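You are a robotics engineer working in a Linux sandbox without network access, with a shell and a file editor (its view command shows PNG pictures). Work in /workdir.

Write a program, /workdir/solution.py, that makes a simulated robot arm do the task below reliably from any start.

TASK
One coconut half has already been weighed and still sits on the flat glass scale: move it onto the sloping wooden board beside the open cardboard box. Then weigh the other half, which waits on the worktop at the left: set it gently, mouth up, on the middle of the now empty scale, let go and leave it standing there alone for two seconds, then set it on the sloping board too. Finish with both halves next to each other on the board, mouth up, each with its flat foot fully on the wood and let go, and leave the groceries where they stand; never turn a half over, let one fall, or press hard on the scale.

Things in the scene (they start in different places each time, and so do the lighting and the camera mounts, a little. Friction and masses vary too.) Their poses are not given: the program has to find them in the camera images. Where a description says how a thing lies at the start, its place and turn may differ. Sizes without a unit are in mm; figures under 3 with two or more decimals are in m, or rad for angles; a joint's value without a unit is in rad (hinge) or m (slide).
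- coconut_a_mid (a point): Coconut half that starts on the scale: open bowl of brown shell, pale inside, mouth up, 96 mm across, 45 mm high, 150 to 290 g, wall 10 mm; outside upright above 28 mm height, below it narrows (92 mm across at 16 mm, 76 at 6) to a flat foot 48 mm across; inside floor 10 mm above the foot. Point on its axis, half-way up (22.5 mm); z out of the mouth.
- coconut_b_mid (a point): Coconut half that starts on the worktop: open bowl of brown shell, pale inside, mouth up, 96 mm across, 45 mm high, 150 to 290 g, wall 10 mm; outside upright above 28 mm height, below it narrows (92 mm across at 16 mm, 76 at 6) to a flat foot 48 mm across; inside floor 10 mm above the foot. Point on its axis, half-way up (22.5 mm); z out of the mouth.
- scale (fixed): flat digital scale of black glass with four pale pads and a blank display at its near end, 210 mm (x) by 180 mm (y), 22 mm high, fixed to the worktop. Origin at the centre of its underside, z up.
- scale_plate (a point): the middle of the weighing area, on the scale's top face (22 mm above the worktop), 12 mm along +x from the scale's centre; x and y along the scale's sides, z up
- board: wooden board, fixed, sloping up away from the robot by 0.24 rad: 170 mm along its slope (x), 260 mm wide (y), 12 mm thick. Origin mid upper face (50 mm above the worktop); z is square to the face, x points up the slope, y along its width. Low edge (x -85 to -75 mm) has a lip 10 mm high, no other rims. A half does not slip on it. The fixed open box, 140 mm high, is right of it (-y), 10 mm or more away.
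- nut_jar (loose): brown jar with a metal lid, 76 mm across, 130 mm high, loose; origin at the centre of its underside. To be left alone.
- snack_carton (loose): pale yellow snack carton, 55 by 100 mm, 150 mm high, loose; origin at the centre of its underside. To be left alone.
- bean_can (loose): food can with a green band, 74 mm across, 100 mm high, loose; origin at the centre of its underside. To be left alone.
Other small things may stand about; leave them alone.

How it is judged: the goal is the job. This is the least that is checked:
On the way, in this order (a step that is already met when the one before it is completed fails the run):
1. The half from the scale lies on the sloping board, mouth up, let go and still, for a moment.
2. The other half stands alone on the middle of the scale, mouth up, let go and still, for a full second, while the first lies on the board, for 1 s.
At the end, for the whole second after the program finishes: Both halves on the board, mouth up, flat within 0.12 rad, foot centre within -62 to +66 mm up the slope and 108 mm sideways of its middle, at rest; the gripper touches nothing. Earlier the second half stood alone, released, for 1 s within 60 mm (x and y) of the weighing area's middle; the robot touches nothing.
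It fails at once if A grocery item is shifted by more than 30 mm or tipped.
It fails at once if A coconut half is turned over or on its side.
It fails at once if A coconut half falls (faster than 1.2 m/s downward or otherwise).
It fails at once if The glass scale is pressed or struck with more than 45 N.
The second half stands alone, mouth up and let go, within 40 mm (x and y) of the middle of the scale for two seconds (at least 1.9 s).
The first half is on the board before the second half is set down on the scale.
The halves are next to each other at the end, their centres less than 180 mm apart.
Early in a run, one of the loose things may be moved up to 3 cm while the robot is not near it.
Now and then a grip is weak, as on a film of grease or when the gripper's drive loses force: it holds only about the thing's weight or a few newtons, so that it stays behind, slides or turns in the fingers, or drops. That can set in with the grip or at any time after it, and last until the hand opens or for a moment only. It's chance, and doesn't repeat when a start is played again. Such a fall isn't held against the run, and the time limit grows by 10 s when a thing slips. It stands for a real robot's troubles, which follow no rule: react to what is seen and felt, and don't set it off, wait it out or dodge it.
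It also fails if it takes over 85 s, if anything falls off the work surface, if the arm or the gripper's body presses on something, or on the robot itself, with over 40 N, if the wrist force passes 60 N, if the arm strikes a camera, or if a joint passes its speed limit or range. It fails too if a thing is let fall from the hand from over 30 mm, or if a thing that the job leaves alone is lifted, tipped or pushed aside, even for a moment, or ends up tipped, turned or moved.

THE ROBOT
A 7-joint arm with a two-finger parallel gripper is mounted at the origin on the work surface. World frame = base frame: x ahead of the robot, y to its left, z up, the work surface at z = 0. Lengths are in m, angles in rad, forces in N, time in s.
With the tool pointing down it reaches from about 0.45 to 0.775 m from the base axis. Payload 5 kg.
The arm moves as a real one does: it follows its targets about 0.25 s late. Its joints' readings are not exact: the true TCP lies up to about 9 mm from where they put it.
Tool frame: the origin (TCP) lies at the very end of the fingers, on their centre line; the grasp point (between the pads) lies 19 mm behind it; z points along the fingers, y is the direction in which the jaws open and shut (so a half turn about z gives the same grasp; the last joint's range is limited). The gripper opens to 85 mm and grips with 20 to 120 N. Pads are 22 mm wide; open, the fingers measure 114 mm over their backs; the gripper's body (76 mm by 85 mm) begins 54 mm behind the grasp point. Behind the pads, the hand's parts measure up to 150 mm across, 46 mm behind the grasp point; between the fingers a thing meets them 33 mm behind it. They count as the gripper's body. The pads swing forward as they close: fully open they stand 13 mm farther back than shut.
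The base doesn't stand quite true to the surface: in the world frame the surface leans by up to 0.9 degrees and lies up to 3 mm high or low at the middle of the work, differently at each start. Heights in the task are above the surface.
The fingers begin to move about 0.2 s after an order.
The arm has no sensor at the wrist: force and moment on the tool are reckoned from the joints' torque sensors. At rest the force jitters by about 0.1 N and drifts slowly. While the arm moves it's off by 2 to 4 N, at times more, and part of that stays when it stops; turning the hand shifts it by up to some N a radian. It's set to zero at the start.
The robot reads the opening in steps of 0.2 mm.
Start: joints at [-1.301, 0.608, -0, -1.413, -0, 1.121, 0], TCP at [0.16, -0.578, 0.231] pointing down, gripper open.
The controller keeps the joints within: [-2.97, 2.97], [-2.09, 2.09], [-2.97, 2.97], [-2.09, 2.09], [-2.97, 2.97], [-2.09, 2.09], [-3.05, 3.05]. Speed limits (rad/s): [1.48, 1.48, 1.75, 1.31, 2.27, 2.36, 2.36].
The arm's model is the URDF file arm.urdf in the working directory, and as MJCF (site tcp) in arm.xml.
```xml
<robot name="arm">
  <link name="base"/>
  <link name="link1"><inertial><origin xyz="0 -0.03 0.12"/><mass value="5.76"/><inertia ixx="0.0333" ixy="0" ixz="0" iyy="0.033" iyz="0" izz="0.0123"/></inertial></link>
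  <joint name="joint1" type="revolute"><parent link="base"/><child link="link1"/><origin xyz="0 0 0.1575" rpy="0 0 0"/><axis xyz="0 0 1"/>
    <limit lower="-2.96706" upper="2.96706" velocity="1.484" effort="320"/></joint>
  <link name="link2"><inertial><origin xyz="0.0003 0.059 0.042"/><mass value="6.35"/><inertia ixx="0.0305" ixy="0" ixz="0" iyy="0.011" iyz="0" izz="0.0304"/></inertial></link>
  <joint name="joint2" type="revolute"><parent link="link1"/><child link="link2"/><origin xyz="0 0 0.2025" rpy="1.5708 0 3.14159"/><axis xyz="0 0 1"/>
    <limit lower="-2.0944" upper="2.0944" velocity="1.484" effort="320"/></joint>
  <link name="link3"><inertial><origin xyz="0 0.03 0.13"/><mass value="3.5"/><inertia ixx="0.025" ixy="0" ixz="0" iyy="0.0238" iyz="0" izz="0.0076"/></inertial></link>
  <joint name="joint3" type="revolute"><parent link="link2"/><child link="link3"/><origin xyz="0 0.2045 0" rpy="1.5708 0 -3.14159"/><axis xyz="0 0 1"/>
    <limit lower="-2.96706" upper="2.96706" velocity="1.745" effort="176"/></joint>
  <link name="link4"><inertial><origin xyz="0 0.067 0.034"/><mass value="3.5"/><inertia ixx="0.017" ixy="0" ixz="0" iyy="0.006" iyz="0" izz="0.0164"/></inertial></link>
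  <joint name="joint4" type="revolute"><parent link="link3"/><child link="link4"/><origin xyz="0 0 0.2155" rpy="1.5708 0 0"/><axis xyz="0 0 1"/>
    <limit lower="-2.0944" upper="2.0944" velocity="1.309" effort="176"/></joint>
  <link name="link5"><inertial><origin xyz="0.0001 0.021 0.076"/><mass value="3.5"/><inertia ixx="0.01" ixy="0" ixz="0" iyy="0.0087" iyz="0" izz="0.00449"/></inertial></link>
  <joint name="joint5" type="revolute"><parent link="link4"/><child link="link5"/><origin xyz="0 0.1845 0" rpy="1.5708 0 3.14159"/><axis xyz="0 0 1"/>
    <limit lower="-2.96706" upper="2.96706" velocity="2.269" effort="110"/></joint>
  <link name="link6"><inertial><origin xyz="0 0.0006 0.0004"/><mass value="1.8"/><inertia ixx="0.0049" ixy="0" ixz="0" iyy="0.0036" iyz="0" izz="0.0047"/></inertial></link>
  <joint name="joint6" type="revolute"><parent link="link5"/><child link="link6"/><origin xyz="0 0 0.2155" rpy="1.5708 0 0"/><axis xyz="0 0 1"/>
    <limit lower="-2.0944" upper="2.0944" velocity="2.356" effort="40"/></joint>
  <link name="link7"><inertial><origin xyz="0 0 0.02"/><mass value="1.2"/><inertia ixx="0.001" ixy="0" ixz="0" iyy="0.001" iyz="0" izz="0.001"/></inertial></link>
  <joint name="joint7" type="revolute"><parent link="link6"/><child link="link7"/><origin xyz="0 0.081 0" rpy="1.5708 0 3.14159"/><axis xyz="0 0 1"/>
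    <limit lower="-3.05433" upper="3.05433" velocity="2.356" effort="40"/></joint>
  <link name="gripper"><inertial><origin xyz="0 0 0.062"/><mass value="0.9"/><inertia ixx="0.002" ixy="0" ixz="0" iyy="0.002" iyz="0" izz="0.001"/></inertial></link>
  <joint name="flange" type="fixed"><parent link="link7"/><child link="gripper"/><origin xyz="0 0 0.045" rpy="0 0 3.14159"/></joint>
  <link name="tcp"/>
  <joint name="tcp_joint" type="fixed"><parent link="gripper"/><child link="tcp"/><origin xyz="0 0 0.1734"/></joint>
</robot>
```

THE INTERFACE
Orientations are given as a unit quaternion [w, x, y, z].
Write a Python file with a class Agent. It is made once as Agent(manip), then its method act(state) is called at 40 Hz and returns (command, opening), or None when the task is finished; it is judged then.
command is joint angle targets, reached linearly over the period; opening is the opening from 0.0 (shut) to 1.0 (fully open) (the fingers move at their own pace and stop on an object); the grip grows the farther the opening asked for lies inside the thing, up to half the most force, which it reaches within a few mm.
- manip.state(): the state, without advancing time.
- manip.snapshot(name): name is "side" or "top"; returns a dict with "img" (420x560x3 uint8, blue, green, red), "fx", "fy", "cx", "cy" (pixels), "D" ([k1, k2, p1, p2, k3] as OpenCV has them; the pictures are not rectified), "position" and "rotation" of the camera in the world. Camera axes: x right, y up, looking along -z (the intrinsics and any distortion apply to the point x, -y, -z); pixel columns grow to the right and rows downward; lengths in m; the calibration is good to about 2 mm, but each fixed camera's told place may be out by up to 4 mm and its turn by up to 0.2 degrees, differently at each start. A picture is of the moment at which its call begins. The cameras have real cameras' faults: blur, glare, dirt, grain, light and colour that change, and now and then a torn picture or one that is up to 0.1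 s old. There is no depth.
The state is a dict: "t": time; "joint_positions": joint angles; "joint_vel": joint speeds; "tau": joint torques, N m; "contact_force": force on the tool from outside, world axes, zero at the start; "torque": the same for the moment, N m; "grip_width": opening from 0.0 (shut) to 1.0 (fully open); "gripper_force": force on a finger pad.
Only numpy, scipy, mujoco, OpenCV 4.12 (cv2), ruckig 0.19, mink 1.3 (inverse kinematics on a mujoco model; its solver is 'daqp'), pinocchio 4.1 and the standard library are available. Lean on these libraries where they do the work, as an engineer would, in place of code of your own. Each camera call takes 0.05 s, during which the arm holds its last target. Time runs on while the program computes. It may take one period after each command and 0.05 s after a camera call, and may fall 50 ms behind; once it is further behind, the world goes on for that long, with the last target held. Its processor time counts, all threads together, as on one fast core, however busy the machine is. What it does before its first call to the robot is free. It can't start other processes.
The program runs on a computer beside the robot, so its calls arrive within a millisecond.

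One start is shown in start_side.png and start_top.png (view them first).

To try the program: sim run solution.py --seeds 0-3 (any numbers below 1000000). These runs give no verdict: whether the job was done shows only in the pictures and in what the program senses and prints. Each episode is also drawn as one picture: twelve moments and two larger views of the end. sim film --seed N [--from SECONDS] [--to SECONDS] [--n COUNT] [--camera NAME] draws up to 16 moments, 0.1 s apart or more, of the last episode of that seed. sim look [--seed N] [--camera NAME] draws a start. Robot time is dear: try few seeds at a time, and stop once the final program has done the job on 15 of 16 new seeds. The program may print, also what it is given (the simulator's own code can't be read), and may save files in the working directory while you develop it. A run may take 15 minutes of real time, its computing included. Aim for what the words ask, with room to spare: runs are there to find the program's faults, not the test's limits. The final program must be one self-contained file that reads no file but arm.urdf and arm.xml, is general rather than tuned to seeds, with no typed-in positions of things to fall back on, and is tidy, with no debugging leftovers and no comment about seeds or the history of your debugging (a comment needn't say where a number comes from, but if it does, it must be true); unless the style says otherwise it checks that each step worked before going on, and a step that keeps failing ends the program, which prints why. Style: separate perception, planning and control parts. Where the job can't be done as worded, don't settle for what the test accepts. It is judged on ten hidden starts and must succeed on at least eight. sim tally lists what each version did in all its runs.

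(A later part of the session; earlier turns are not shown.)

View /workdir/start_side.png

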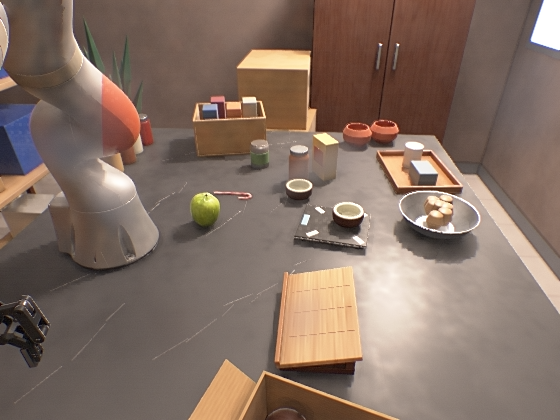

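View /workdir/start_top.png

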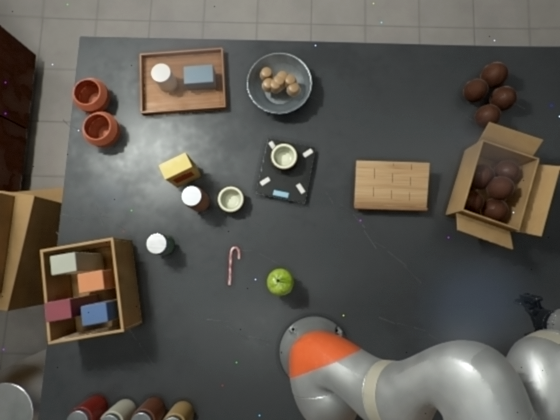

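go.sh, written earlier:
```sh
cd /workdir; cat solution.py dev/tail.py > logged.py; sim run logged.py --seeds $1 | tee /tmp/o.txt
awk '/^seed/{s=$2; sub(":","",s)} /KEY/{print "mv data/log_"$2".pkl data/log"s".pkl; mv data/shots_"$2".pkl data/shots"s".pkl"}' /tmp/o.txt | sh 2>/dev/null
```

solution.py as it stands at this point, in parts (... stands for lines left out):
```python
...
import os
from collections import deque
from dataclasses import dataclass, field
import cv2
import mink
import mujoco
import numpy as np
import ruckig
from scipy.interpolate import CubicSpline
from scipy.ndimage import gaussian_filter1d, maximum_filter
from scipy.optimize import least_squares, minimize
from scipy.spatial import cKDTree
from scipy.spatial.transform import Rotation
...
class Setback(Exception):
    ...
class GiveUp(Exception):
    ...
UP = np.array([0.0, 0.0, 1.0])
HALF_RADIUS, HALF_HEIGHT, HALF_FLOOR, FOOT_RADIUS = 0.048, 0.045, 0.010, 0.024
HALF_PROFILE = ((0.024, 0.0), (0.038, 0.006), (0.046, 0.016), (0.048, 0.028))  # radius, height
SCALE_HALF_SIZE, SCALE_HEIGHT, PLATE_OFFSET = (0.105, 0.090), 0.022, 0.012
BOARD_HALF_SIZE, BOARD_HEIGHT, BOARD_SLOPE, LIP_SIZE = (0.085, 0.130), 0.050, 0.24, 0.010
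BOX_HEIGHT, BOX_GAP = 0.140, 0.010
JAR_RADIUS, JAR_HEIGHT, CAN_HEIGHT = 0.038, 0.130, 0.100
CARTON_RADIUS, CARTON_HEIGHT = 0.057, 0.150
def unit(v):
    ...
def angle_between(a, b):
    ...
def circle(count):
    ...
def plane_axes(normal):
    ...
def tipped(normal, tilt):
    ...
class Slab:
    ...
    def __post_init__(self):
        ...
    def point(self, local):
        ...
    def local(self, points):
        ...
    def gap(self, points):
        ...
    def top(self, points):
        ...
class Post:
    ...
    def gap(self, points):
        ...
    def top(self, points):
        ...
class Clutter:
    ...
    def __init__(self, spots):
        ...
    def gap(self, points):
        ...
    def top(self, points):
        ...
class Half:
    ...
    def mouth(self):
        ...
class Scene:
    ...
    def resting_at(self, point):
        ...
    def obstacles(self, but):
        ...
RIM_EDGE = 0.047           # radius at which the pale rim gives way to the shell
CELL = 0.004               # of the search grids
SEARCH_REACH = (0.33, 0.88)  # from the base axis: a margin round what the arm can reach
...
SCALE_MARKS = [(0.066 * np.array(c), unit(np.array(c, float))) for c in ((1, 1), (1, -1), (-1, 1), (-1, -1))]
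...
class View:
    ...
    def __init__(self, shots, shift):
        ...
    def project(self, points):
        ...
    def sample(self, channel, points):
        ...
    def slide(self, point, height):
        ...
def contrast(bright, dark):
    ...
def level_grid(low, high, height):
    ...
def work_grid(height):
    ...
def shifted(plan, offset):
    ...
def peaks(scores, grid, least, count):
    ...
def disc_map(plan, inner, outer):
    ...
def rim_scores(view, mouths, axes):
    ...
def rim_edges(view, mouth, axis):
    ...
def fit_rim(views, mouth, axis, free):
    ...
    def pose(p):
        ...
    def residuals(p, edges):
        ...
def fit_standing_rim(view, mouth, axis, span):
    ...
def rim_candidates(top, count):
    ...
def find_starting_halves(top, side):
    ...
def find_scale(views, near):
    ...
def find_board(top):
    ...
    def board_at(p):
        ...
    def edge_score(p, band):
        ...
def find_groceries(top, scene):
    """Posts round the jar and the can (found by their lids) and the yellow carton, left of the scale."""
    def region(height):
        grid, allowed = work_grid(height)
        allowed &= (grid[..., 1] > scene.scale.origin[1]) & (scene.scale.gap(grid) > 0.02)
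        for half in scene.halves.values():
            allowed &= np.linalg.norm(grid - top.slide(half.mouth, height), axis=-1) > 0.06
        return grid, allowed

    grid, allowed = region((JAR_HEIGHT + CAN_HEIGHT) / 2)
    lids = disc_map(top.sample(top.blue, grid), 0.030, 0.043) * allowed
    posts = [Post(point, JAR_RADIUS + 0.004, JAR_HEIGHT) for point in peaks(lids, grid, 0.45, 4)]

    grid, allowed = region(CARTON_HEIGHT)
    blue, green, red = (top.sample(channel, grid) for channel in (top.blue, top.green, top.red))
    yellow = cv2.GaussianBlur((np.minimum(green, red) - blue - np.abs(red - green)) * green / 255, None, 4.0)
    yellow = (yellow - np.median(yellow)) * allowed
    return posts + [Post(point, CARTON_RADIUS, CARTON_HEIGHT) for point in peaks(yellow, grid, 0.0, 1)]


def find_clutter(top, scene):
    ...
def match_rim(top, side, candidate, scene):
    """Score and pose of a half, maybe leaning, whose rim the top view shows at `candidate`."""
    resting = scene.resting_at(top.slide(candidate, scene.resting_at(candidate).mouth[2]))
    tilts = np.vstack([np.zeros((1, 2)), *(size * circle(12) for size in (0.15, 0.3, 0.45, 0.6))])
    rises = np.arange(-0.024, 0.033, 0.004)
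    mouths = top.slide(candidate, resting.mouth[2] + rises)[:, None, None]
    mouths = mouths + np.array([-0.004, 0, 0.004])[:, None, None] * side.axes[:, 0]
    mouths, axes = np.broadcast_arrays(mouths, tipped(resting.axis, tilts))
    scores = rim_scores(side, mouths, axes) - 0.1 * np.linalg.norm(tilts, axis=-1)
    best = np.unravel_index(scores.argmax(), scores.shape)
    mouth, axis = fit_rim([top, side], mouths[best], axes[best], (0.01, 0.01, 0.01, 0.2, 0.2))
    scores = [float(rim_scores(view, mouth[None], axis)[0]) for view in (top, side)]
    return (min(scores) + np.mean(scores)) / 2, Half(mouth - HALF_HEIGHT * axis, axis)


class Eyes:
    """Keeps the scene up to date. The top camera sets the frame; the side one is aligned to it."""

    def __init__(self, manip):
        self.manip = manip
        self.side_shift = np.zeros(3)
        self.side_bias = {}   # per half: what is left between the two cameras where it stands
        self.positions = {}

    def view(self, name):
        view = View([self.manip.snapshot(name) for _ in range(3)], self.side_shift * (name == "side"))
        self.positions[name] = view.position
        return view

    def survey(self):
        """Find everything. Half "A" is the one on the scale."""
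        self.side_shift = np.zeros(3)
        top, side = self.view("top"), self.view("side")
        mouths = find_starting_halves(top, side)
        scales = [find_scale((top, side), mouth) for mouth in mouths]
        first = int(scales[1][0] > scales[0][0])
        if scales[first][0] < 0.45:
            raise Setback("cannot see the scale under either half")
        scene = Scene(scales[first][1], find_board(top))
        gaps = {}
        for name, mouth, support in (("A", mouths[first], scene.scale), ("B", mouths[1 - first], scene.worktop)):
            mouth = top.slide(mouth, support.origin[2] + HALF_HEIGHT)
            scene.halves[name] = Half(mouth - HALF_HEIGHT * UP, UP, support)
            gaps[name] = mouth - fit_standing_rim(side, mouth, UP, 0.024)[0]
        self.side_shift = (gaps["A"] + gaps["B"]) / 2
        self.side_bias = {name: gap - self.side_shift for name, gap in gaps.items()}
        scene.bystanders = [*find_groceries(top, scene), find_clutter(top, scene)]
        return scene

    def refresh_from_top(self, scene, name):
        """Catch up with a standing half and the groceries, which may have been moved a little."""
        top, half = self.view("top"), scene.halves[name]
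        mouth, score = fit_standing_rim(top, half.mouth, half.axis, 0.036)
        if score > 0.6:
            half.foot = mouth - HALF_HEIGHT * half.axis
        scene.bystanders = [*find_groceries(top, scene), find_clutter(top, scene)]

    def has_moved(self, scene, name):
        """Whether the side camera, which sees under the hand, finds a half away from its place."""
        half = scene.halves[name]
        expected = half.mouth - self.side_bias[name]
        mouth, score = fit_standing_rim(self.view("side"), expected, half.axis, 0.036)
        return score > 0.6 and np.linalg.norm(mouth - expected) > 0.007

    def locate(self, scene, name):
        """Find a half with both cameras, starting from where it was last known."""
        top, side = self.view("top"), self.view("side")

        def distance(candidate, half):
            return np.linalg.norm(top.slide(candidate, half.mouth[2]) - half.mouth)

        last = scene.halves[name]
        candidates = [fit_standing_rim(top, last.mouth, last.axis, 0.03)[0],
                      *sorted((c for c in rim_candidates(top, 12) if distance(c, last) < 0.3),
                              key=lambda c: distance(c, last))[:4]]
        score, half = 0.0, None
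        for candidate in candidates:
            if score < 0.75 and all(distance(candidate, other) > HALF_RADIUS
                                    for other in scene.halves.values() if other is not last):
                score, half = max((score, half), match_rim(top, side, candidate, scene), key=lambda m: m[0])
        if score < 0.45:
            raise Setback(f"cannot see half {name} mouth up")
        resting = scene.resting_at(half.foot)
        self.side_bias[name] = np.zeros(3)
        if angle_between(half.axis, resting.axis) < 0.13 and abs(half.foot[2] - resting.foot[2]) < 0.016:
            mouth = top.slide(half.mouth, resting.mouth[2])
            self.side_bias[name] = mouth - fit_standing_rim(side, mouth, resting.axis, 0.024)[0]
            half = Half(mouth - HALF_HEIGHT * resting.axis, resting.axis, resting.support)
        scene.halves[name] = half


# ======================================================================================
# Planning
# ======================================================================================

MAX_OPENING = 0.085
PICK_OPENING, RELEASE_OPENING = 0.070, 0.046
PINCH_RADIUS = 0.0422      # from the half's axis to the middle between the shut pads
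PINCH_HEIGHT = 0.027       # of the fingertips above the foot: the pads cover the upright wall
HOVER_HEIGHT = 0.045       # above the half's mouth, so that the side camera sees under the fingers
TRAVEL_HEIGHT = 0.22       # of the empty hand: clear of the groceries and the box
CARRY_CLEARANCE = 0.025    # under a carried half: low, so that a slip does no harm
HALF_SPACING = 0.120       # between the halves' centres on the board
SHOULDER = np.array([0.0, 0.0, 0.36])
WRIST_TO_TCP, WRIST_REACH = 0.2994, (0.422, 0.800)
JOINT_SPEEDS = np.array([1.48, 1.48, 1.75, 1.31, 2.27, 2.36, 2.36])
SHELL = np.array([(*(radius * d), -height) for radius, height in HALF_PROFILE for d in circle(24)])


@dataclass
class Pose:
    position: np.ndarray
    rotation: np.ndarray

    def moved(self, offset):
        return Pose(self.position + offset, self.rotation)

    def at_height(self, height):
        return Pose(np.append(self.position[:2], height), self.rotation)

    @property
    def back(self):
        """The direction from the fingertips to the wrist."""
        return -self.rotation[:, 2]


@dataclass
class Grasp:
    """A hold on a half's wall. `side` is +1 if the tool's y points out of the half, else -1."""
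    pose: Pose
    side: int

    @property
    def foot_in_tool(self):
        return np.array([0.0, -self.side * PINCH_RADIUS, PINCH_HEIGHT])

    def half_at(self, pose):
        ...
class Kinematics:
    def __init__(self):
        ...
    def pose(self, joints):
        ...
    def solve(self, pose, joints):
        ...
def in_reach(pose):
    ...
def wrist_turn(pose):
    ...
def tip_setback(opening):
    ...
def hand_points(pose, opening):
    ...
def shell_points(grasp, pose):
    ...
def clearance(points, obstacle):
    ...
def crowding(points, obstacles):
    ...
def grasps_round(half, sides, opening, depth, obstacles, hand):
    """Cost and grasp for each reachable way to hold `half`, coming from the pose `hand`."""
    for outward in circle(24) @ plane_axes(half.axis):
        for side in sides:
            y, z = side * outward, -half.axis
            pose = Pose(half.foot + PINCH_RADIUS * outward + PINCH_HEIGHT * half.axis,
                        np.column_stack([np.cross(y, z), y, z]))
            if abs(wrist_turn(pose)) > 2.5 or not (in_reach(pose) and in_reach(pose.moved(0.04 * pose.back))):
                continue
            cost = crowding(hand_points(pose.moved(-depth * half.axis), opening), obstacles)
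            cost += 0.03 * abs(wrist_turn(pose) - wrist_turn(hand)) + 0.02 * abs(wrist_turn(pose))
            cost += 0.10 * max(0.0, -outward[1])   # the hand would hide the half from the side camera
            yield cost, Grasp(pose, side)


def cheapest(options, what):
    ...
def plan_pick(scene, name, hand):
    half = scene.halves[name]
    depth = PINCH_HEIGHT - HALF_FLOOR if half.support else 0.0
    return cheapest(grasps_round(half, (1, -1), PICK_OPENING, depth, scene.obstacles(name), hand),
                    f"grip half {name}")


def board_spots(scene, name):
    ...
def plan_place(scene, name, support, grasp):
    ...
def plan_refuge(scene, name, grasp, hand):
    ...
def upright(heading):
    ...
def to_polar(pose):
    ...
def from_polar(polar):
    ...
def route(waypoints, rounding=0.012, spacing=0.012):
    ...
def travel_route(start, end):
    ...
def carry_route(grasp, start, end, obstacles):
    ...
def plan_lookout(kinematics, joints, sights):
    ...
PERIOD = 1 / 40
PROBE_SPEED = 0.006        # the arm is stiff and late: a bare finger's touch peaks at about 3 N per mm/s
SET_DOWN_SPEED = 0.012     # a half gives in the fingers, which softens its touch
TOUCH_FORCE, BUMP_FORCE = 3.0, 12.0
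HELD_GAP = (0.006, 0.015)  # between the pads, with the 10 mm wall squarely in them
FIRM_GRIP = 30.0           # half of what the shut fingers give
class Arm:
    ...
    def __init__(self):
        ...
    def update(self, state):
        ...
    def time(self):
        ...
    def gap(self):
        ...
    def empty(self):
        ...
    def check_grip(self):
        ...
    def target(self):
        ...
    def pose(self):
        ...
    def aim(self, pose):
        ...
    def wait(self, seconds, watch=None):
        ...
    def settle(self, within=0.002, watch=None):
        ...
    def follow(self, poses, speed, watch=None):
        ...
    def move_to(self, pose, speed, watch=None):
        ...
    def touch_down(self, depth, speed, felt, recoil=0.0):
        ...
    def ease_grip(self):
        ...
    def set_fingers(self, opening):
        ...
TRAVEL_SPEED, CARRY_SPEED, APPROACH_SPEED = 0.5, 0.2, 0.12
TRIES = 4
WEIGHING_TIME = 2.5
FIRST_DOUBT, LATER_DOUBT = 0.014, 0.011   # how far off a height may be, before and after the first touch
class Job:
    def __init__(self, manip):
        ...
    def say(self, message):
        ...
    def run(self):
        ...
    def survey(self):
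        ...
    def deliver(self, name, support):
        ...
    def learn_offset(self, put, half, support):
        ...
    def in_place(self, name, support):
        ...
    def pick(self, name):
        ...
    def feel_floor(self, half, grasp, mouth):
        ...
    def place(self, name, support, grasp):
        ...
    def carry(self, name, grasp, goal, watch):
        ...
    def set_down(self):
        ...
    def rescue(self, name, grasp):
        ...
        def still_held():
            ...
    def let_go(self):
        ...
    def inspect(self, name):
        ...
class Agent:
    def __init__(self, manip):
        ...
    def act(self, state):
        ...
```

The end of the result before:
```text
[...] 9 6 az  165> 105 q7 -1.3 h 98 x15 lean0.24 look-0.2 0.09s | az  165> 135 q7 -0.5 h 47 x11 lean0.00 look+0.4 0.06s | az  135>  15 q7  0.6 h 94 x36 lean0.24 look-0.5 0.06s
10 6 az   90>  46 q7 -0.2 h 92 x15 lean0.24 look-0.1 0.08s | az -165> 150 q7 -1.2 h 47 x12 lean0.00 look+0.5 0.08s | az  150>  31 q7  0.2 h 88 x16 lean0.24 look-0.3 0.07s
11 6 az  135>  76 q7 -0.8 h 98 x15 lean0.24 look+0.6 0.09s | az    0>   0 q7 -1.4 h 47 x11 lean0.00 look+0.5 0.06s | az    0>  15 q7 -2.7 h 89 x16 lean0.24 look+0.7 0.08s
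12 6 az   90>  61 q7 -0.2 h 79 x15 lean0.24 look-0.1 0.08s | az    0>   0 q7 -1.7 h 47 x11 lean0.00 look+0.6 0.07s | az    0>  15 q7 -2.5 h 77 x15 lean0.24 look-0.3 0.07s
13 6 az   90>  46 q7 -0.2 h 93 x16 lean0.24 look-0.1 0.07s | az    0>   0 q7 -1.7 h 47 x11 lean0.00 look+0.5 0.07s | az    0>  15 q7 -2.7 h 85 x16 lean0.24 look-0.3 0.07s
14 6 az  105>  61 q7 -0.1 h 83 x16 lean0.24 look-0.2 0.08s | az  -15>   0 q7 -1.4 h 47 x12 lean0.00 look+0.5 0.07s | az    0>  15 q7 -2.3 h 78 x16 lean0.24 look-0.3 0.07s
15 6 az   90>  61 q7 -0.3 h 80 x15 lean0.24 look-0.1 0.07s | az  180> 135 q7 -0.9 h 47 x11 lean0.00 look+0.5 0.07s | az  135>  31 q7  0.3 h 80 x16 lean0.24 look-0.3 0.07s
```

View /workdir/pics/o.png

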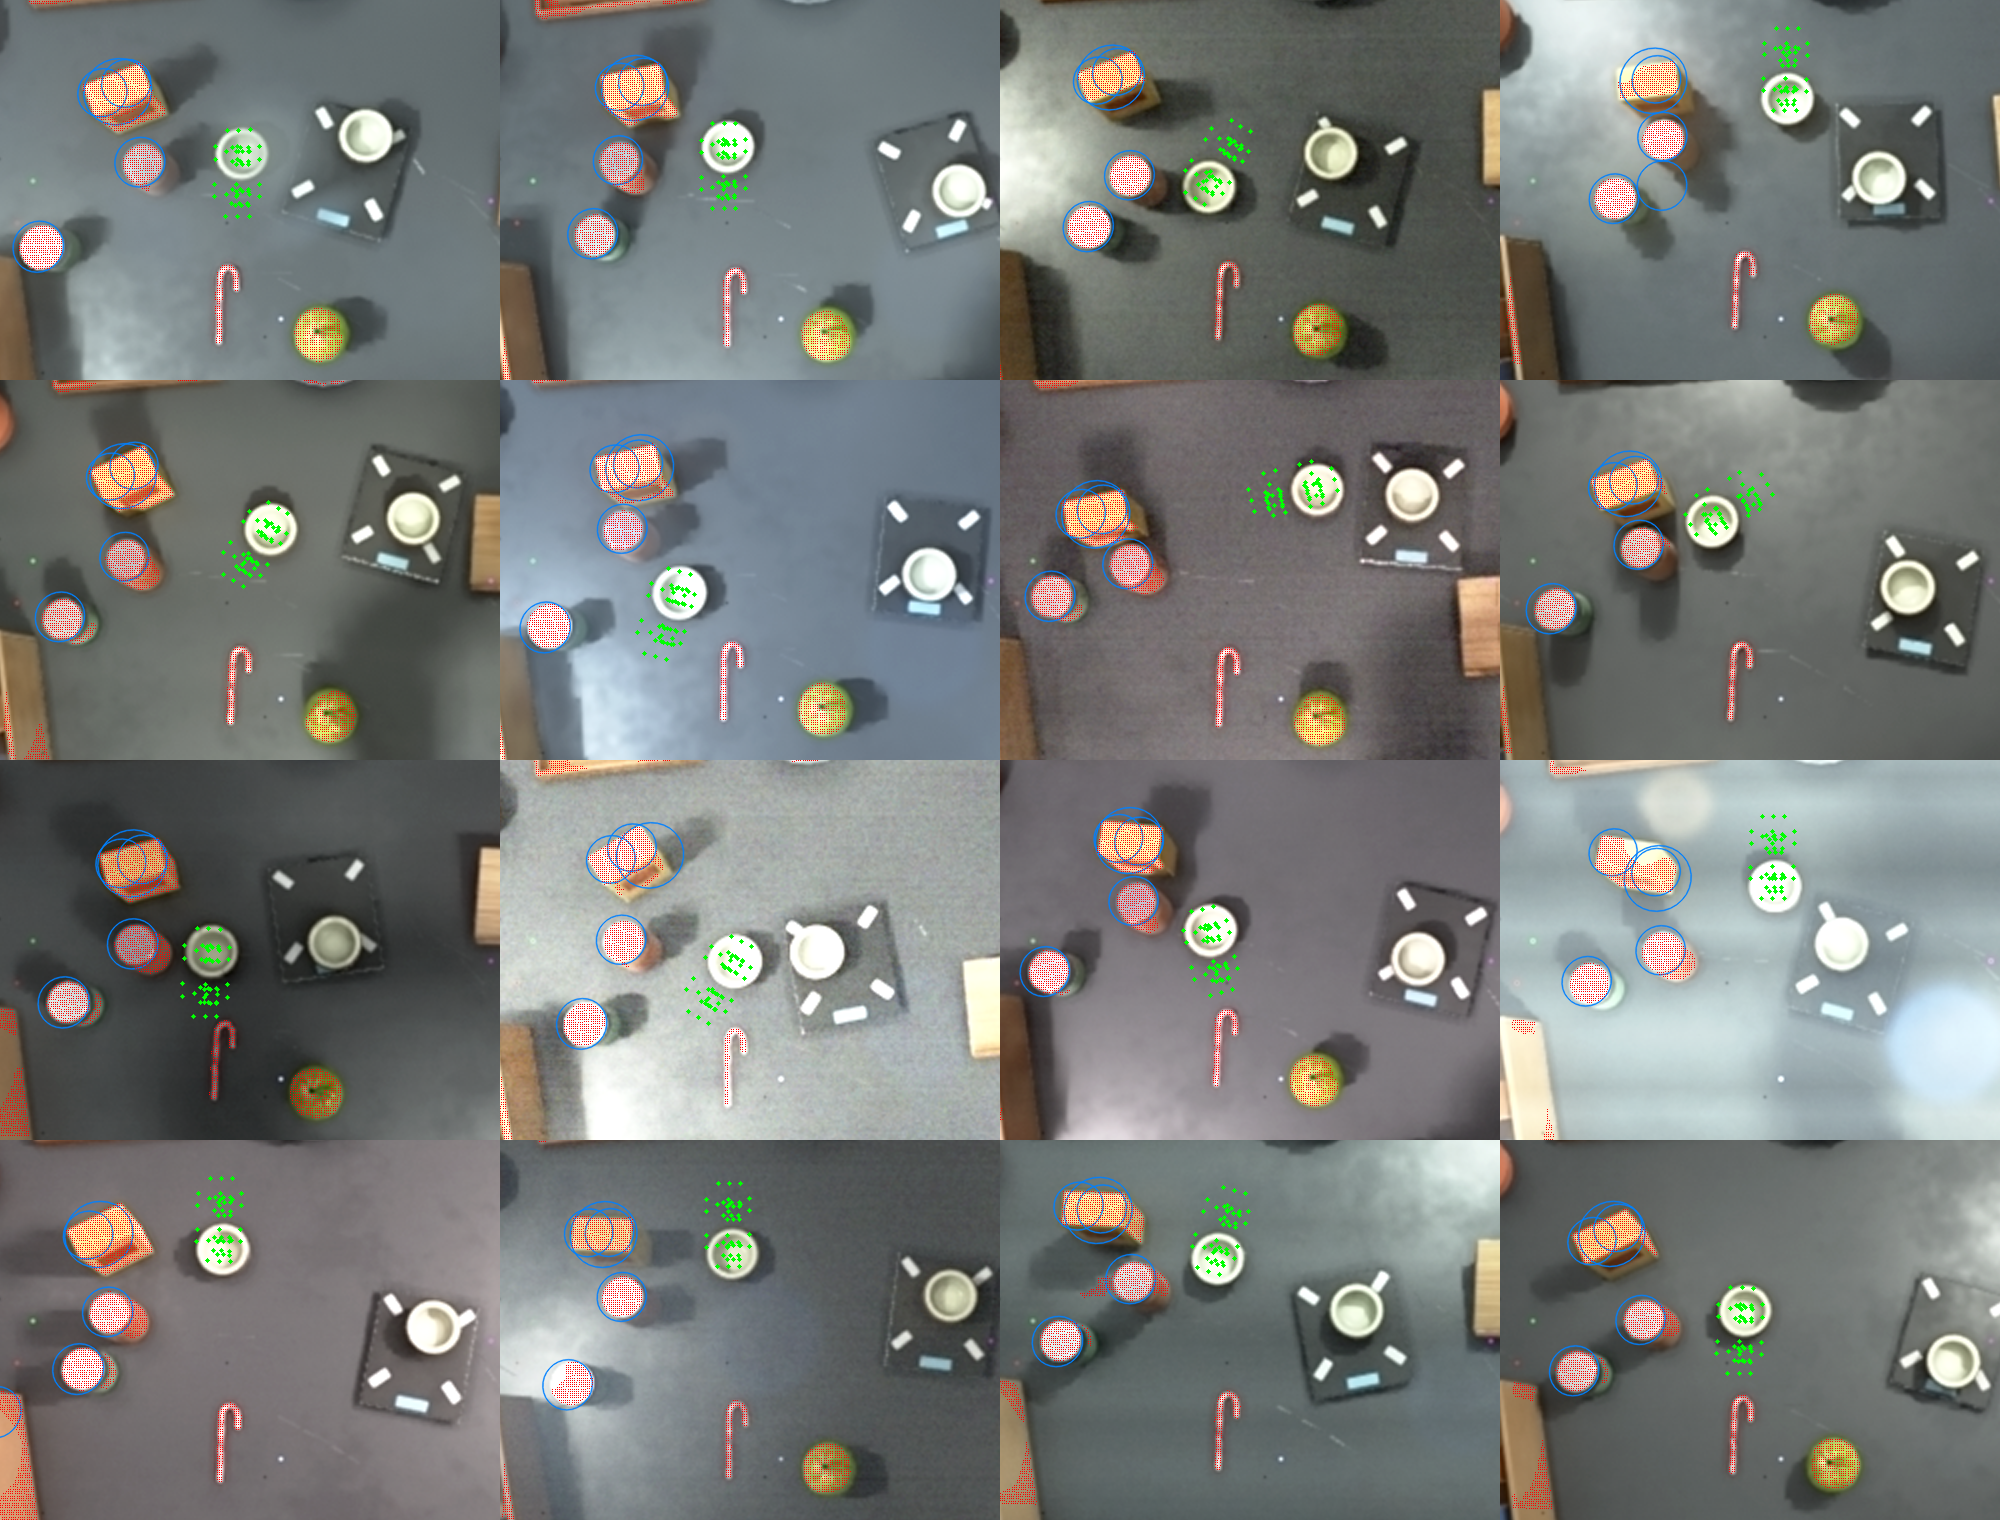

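```bash
cd /workdir; python - <<'E'
s=open('solution.py').read()
def rep(a,b):
    global s
    assert s.count(a)==1,a
    s=s.replace(a,b)
rep("""            cost += 0.10 * max(0.0, -outward[1])   # the hand would hide the half from the side camera
""","")
rep("""    return cheapest(grasps_round(half, (1, -1), PICK_OPENING, depth, scene.obstacles(name), hand),
""","""    options = grasps_round(half, (1, -1), PICK_OPENING, depth, scene.obstacles(name), hand)
    # A hand on the half's right would hide it from the side camera.
    return cheapest(((cost + 0.1 * max(0.0, -grasp.outward[1]), grasp) for cost, grasp in options),
""")
rep("""    @property
    def foot_in_tool""","""    @property
    def outward(self):
        return self.side * self.pose.rotation[:, 1]

    @property
    def foot_in_tool""")
rep("peaks(lids, grid, 0.45, 4)","peaks(lids, grid, 0.5, 4)")
open('solution.py','w').write(s)
E
bash dev/go.sh 0,7,9,11
```

```text
seed 0: ran (47.35 s, 0.68 s of it while the program computed)
  peaks (forces smoothed over 0.04 s; joint_speed as a share of its limit): {'wrist_N': 13.4, 'joint_speed': 0.59}
  printed:
    KEY 1.3764_0.3061
      7.3 s:   touch after 13.6 mm; offset [0. 0. 0.] gap 70.0
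     14.6 s:   touch after 23.9 mm; offset [0.  0.  0.4] gap 8.8
     17.7 s:   seen A moved [10.8  7.3  2.5] local [ 26. -47.] score 0.99 tilt 0.04 dz -6.6
     17.7 s: half A stands on the board
     24.0 s:   touch after 9.4 mm; offset [-0.9 -8.3  0.4] gap 70.0
     29.8 s:   touch after 24.8 mm; offset [-0.9 -8.3  2.1] gap 9.9
     32.9 s:   seen B moved [ 3.8  0.4 -0. ] local [16.  1.] score 0.90 tilt 0.05 dz -0.3
     32.9 s: half B stands on the scale
     42.0 s:   touch after 25.4 mm; offset [-4.6 -8.7  0.4] gap 9.9
     45.1 s:   seen B moved [-22.    2.   -5.4] local [-7. 73.] score 0.99 tilt 0.05 dz -4.2
     45.1 s: half B stands on the board
     45.7 s:   seen A moved [0. 0. 0.] local [ 26. -47.] score 0.99 tilt 0.06 dz -6.0
     45.7 s: done: both halves stand on the board
seed 7: ran (51.35 s, 0.65 s of it while the program computed)
  peaks (forces smoothed over 0.04 s; joint_speed as a share of its limit): {'wrist_N': 17.75, 'joint_speed': 0.58}
  printed:
    KEY 1.3796_0.2783
      7.6 s:   touch after 15.4 mm; offset [0. 0. 0.] gap 70.0
     15.8 s:   touch after 27.2 mm; offset [ 0.   0.  -1.4] gap 8.6
     19.4 s:   seen A moved [6.5 8.2 2.1] local [ 23. -47.] score 0.99 tilt 0.03 dz -9.3
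     19.4 s: half A stands on the board
     25.6 s:   touch after 7.1 mm; offset [ 0.1 -8.1 -1.4] gap 70.0
     33.1 s:   touch after 27.8 mm; offset [ 0.1 -8.1  2.5] gap 10.3
     36.6 s:   seen B moved [ 2.9 -5.9 -0. ] local [16. -5.] score 0.96 tilt 0.05 dz -2.9
     36.6 s: half B stands on the scale
     46.0 s:   touch after 26.0 mm; offset [-2.8 -2.1 -1.4] gap 9.4
     49.1 s:   seen B moved [3.4 4.9 1.3] local [20. 78.] score 0.99 tilt 0.05 dz -6.6
     49.1 s: half B stands on the board
     49.7 s:   seen A moved [0.1 0.1 0. ] local [ 23. -47.] score 1.00 tilt 0.04 dz -9.1
     49.7 s: done: both halves stand on the board
seed 9: ran (46.98 s, 0.65 s of it while the program computed)
  peaks (forces smoothed over 0.04 s; joint_speed as a share of its limit): {'wrist_N': 14.99, 'joint_speed': 0.61}
  printed:
    KEY 1.4013_0.3129
      7.9 s:   touch after 16.1 mm; offset [0. 0. 0.] gap 70.0
     14.6 s:   touch after 16.7 mm; offset [ 0.   0.  -2.1] gap 8.6
     17.5 s:   seen A moved [11.4  6.1  2.5] local [ 28. -50.] score 0.95 tilt 0.05 dz 1.4
     17.5 s: half A stands on the board
     24.4 s:   touch after 12.1 mm; offset [ 0.4 -5.1 -2.1] gap 70.0
     30.0 s:   touch after 21.5 mm; offset [ 0.4 -5.1 -3.2] gap 9.5
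     33.2 s:   seen B moved [ 6.  5. -0.] local [19.  4.] score 0.88 tilt 0.06 dz 0.5
     33.2 s: half B stands on the scale
     41.6 s:   touch after 16.4 mm; offset [ -5.6 -10.1  -2.1] gap 8.4
     44.8 s:   seen B moved [ 7.2 -3.7  1.3] local [43. 66.] score 0.84 tilt 0.05 dz 1.6
     44.8 s: half B stands on the board
     45.3 s:   seen A moved [-0.   0.3  0.2] local [ 28. -50.] score 0.95 tilt 0.04 dz 1.5
     45.3 s: done: both halves stand on the board
seed 11: ran (71.43 s, 1.46 s of it while the program computed)
  peaks (forces smoothed over 0.04 s; joint_speed as a share of its limit): {'wrist_N': 15.22, 'joint_speed': 0.61}
  printed:
    KEY 1.4022_0.2895
      8.2 s:   touch after 18.1 mm; offset [0. 0. 0.] gap 70.0
     16.5 s:   touch after 20.3 mm; offset [ 0.   0.  -4.1] gap 9.9
     19.9 s:   seen A moved [-23.6  -4.2   3.4] local None score 0.33 tilt 0.60 dz -9.2score 0.34 tilt 0.33 dz -10.1score 0.39 tilt 0.40 dz 6.6score 0.61 tilt 0.03 dz 0.7score 0.62 tilt 0.19 dz 9.2
     26.7 s:   touch after 14.9 mm; offset [ 0.   0.  -4.1] gap 9.2
     30.1 s:   seen A moved [-24.9  -4.3   3.4] local None score 0.32 tilt 0.45 dz -7.4score 0.23 tilt 0.29 dz -16.8score 0.26 tilt 0.14 dz 15.4score 0.48 tilt 0.10 dz 4.6score 0.54 tilt 0.20 dz 9.6
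     36.9 s:   touch after 13.8 mm; offset [ 0.   0.  -4.1] gap 8.4
     40.2 s:   seen A moved [-19.5   2.1  -5.4] local [ -4. -51.] score 0.34 tilt 0.53 dz -9.9score 0.24 tilt 0.52 dz -17.9score 0.37 tilt 0.67 dz 17.9score 0.63 tilt 0.07 dz 1.6score 0.63 tilt 0.06 dz 1.3
     40.2 s: half A stands on the board
     46.6 s:   touch after 11.6 mm; offset [ 0.3 -3.7 -4.1] gap 70.0
     52.5 s:   touch after 22.7 mm; offset [ 0.3 -3.7 -4.7] gap 10.1
     55.7 s:   seen B moved [-2.8  1.9 -0. ] local [9. 1.] score 0.98 tilt 0.05 dz -0.2
     55.7 s: half B stands on the scale
     65.6 s:   touch after 19.4 mm; offset [ 3.1 -5.5 -4.1] gap 10.1
     69.0 s:   seen B moved [-10.5  -2.5  -2.8] local [ 5. 67.] score 0.36 tilt 0.39 dz -16.5score 0.39 tilt 0.17 dz 0.1score 0.71 tilt 0.05 dz 0.4score 0.71 tilt 0.05 dz 0.5
     69.0 s: half B stands on the board
     69.6 s:   seen A moved [ 0.   0.2 -0.1] local [ -4. -51.] score 0.41 tilt 0.20 dz -3.5score 0.46 tilt 0.28 dz 13.5score 0.68 tilt 0.08 dz 1.5score 0.67 tilt 0.08 dz 1.7
     69.6 s: done: both halves stand on the board
seed 0 drawn, picture: /workdir/pics/film_31_0.png
seed 7 drawn, picture: /workdir/pics/film_31_7.png
seed 9 drawn, picture: /workdir/pics/film_31_9.png
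seed 11 drawn, picture: /workdir/pics/film_31_11.png
4 run
```

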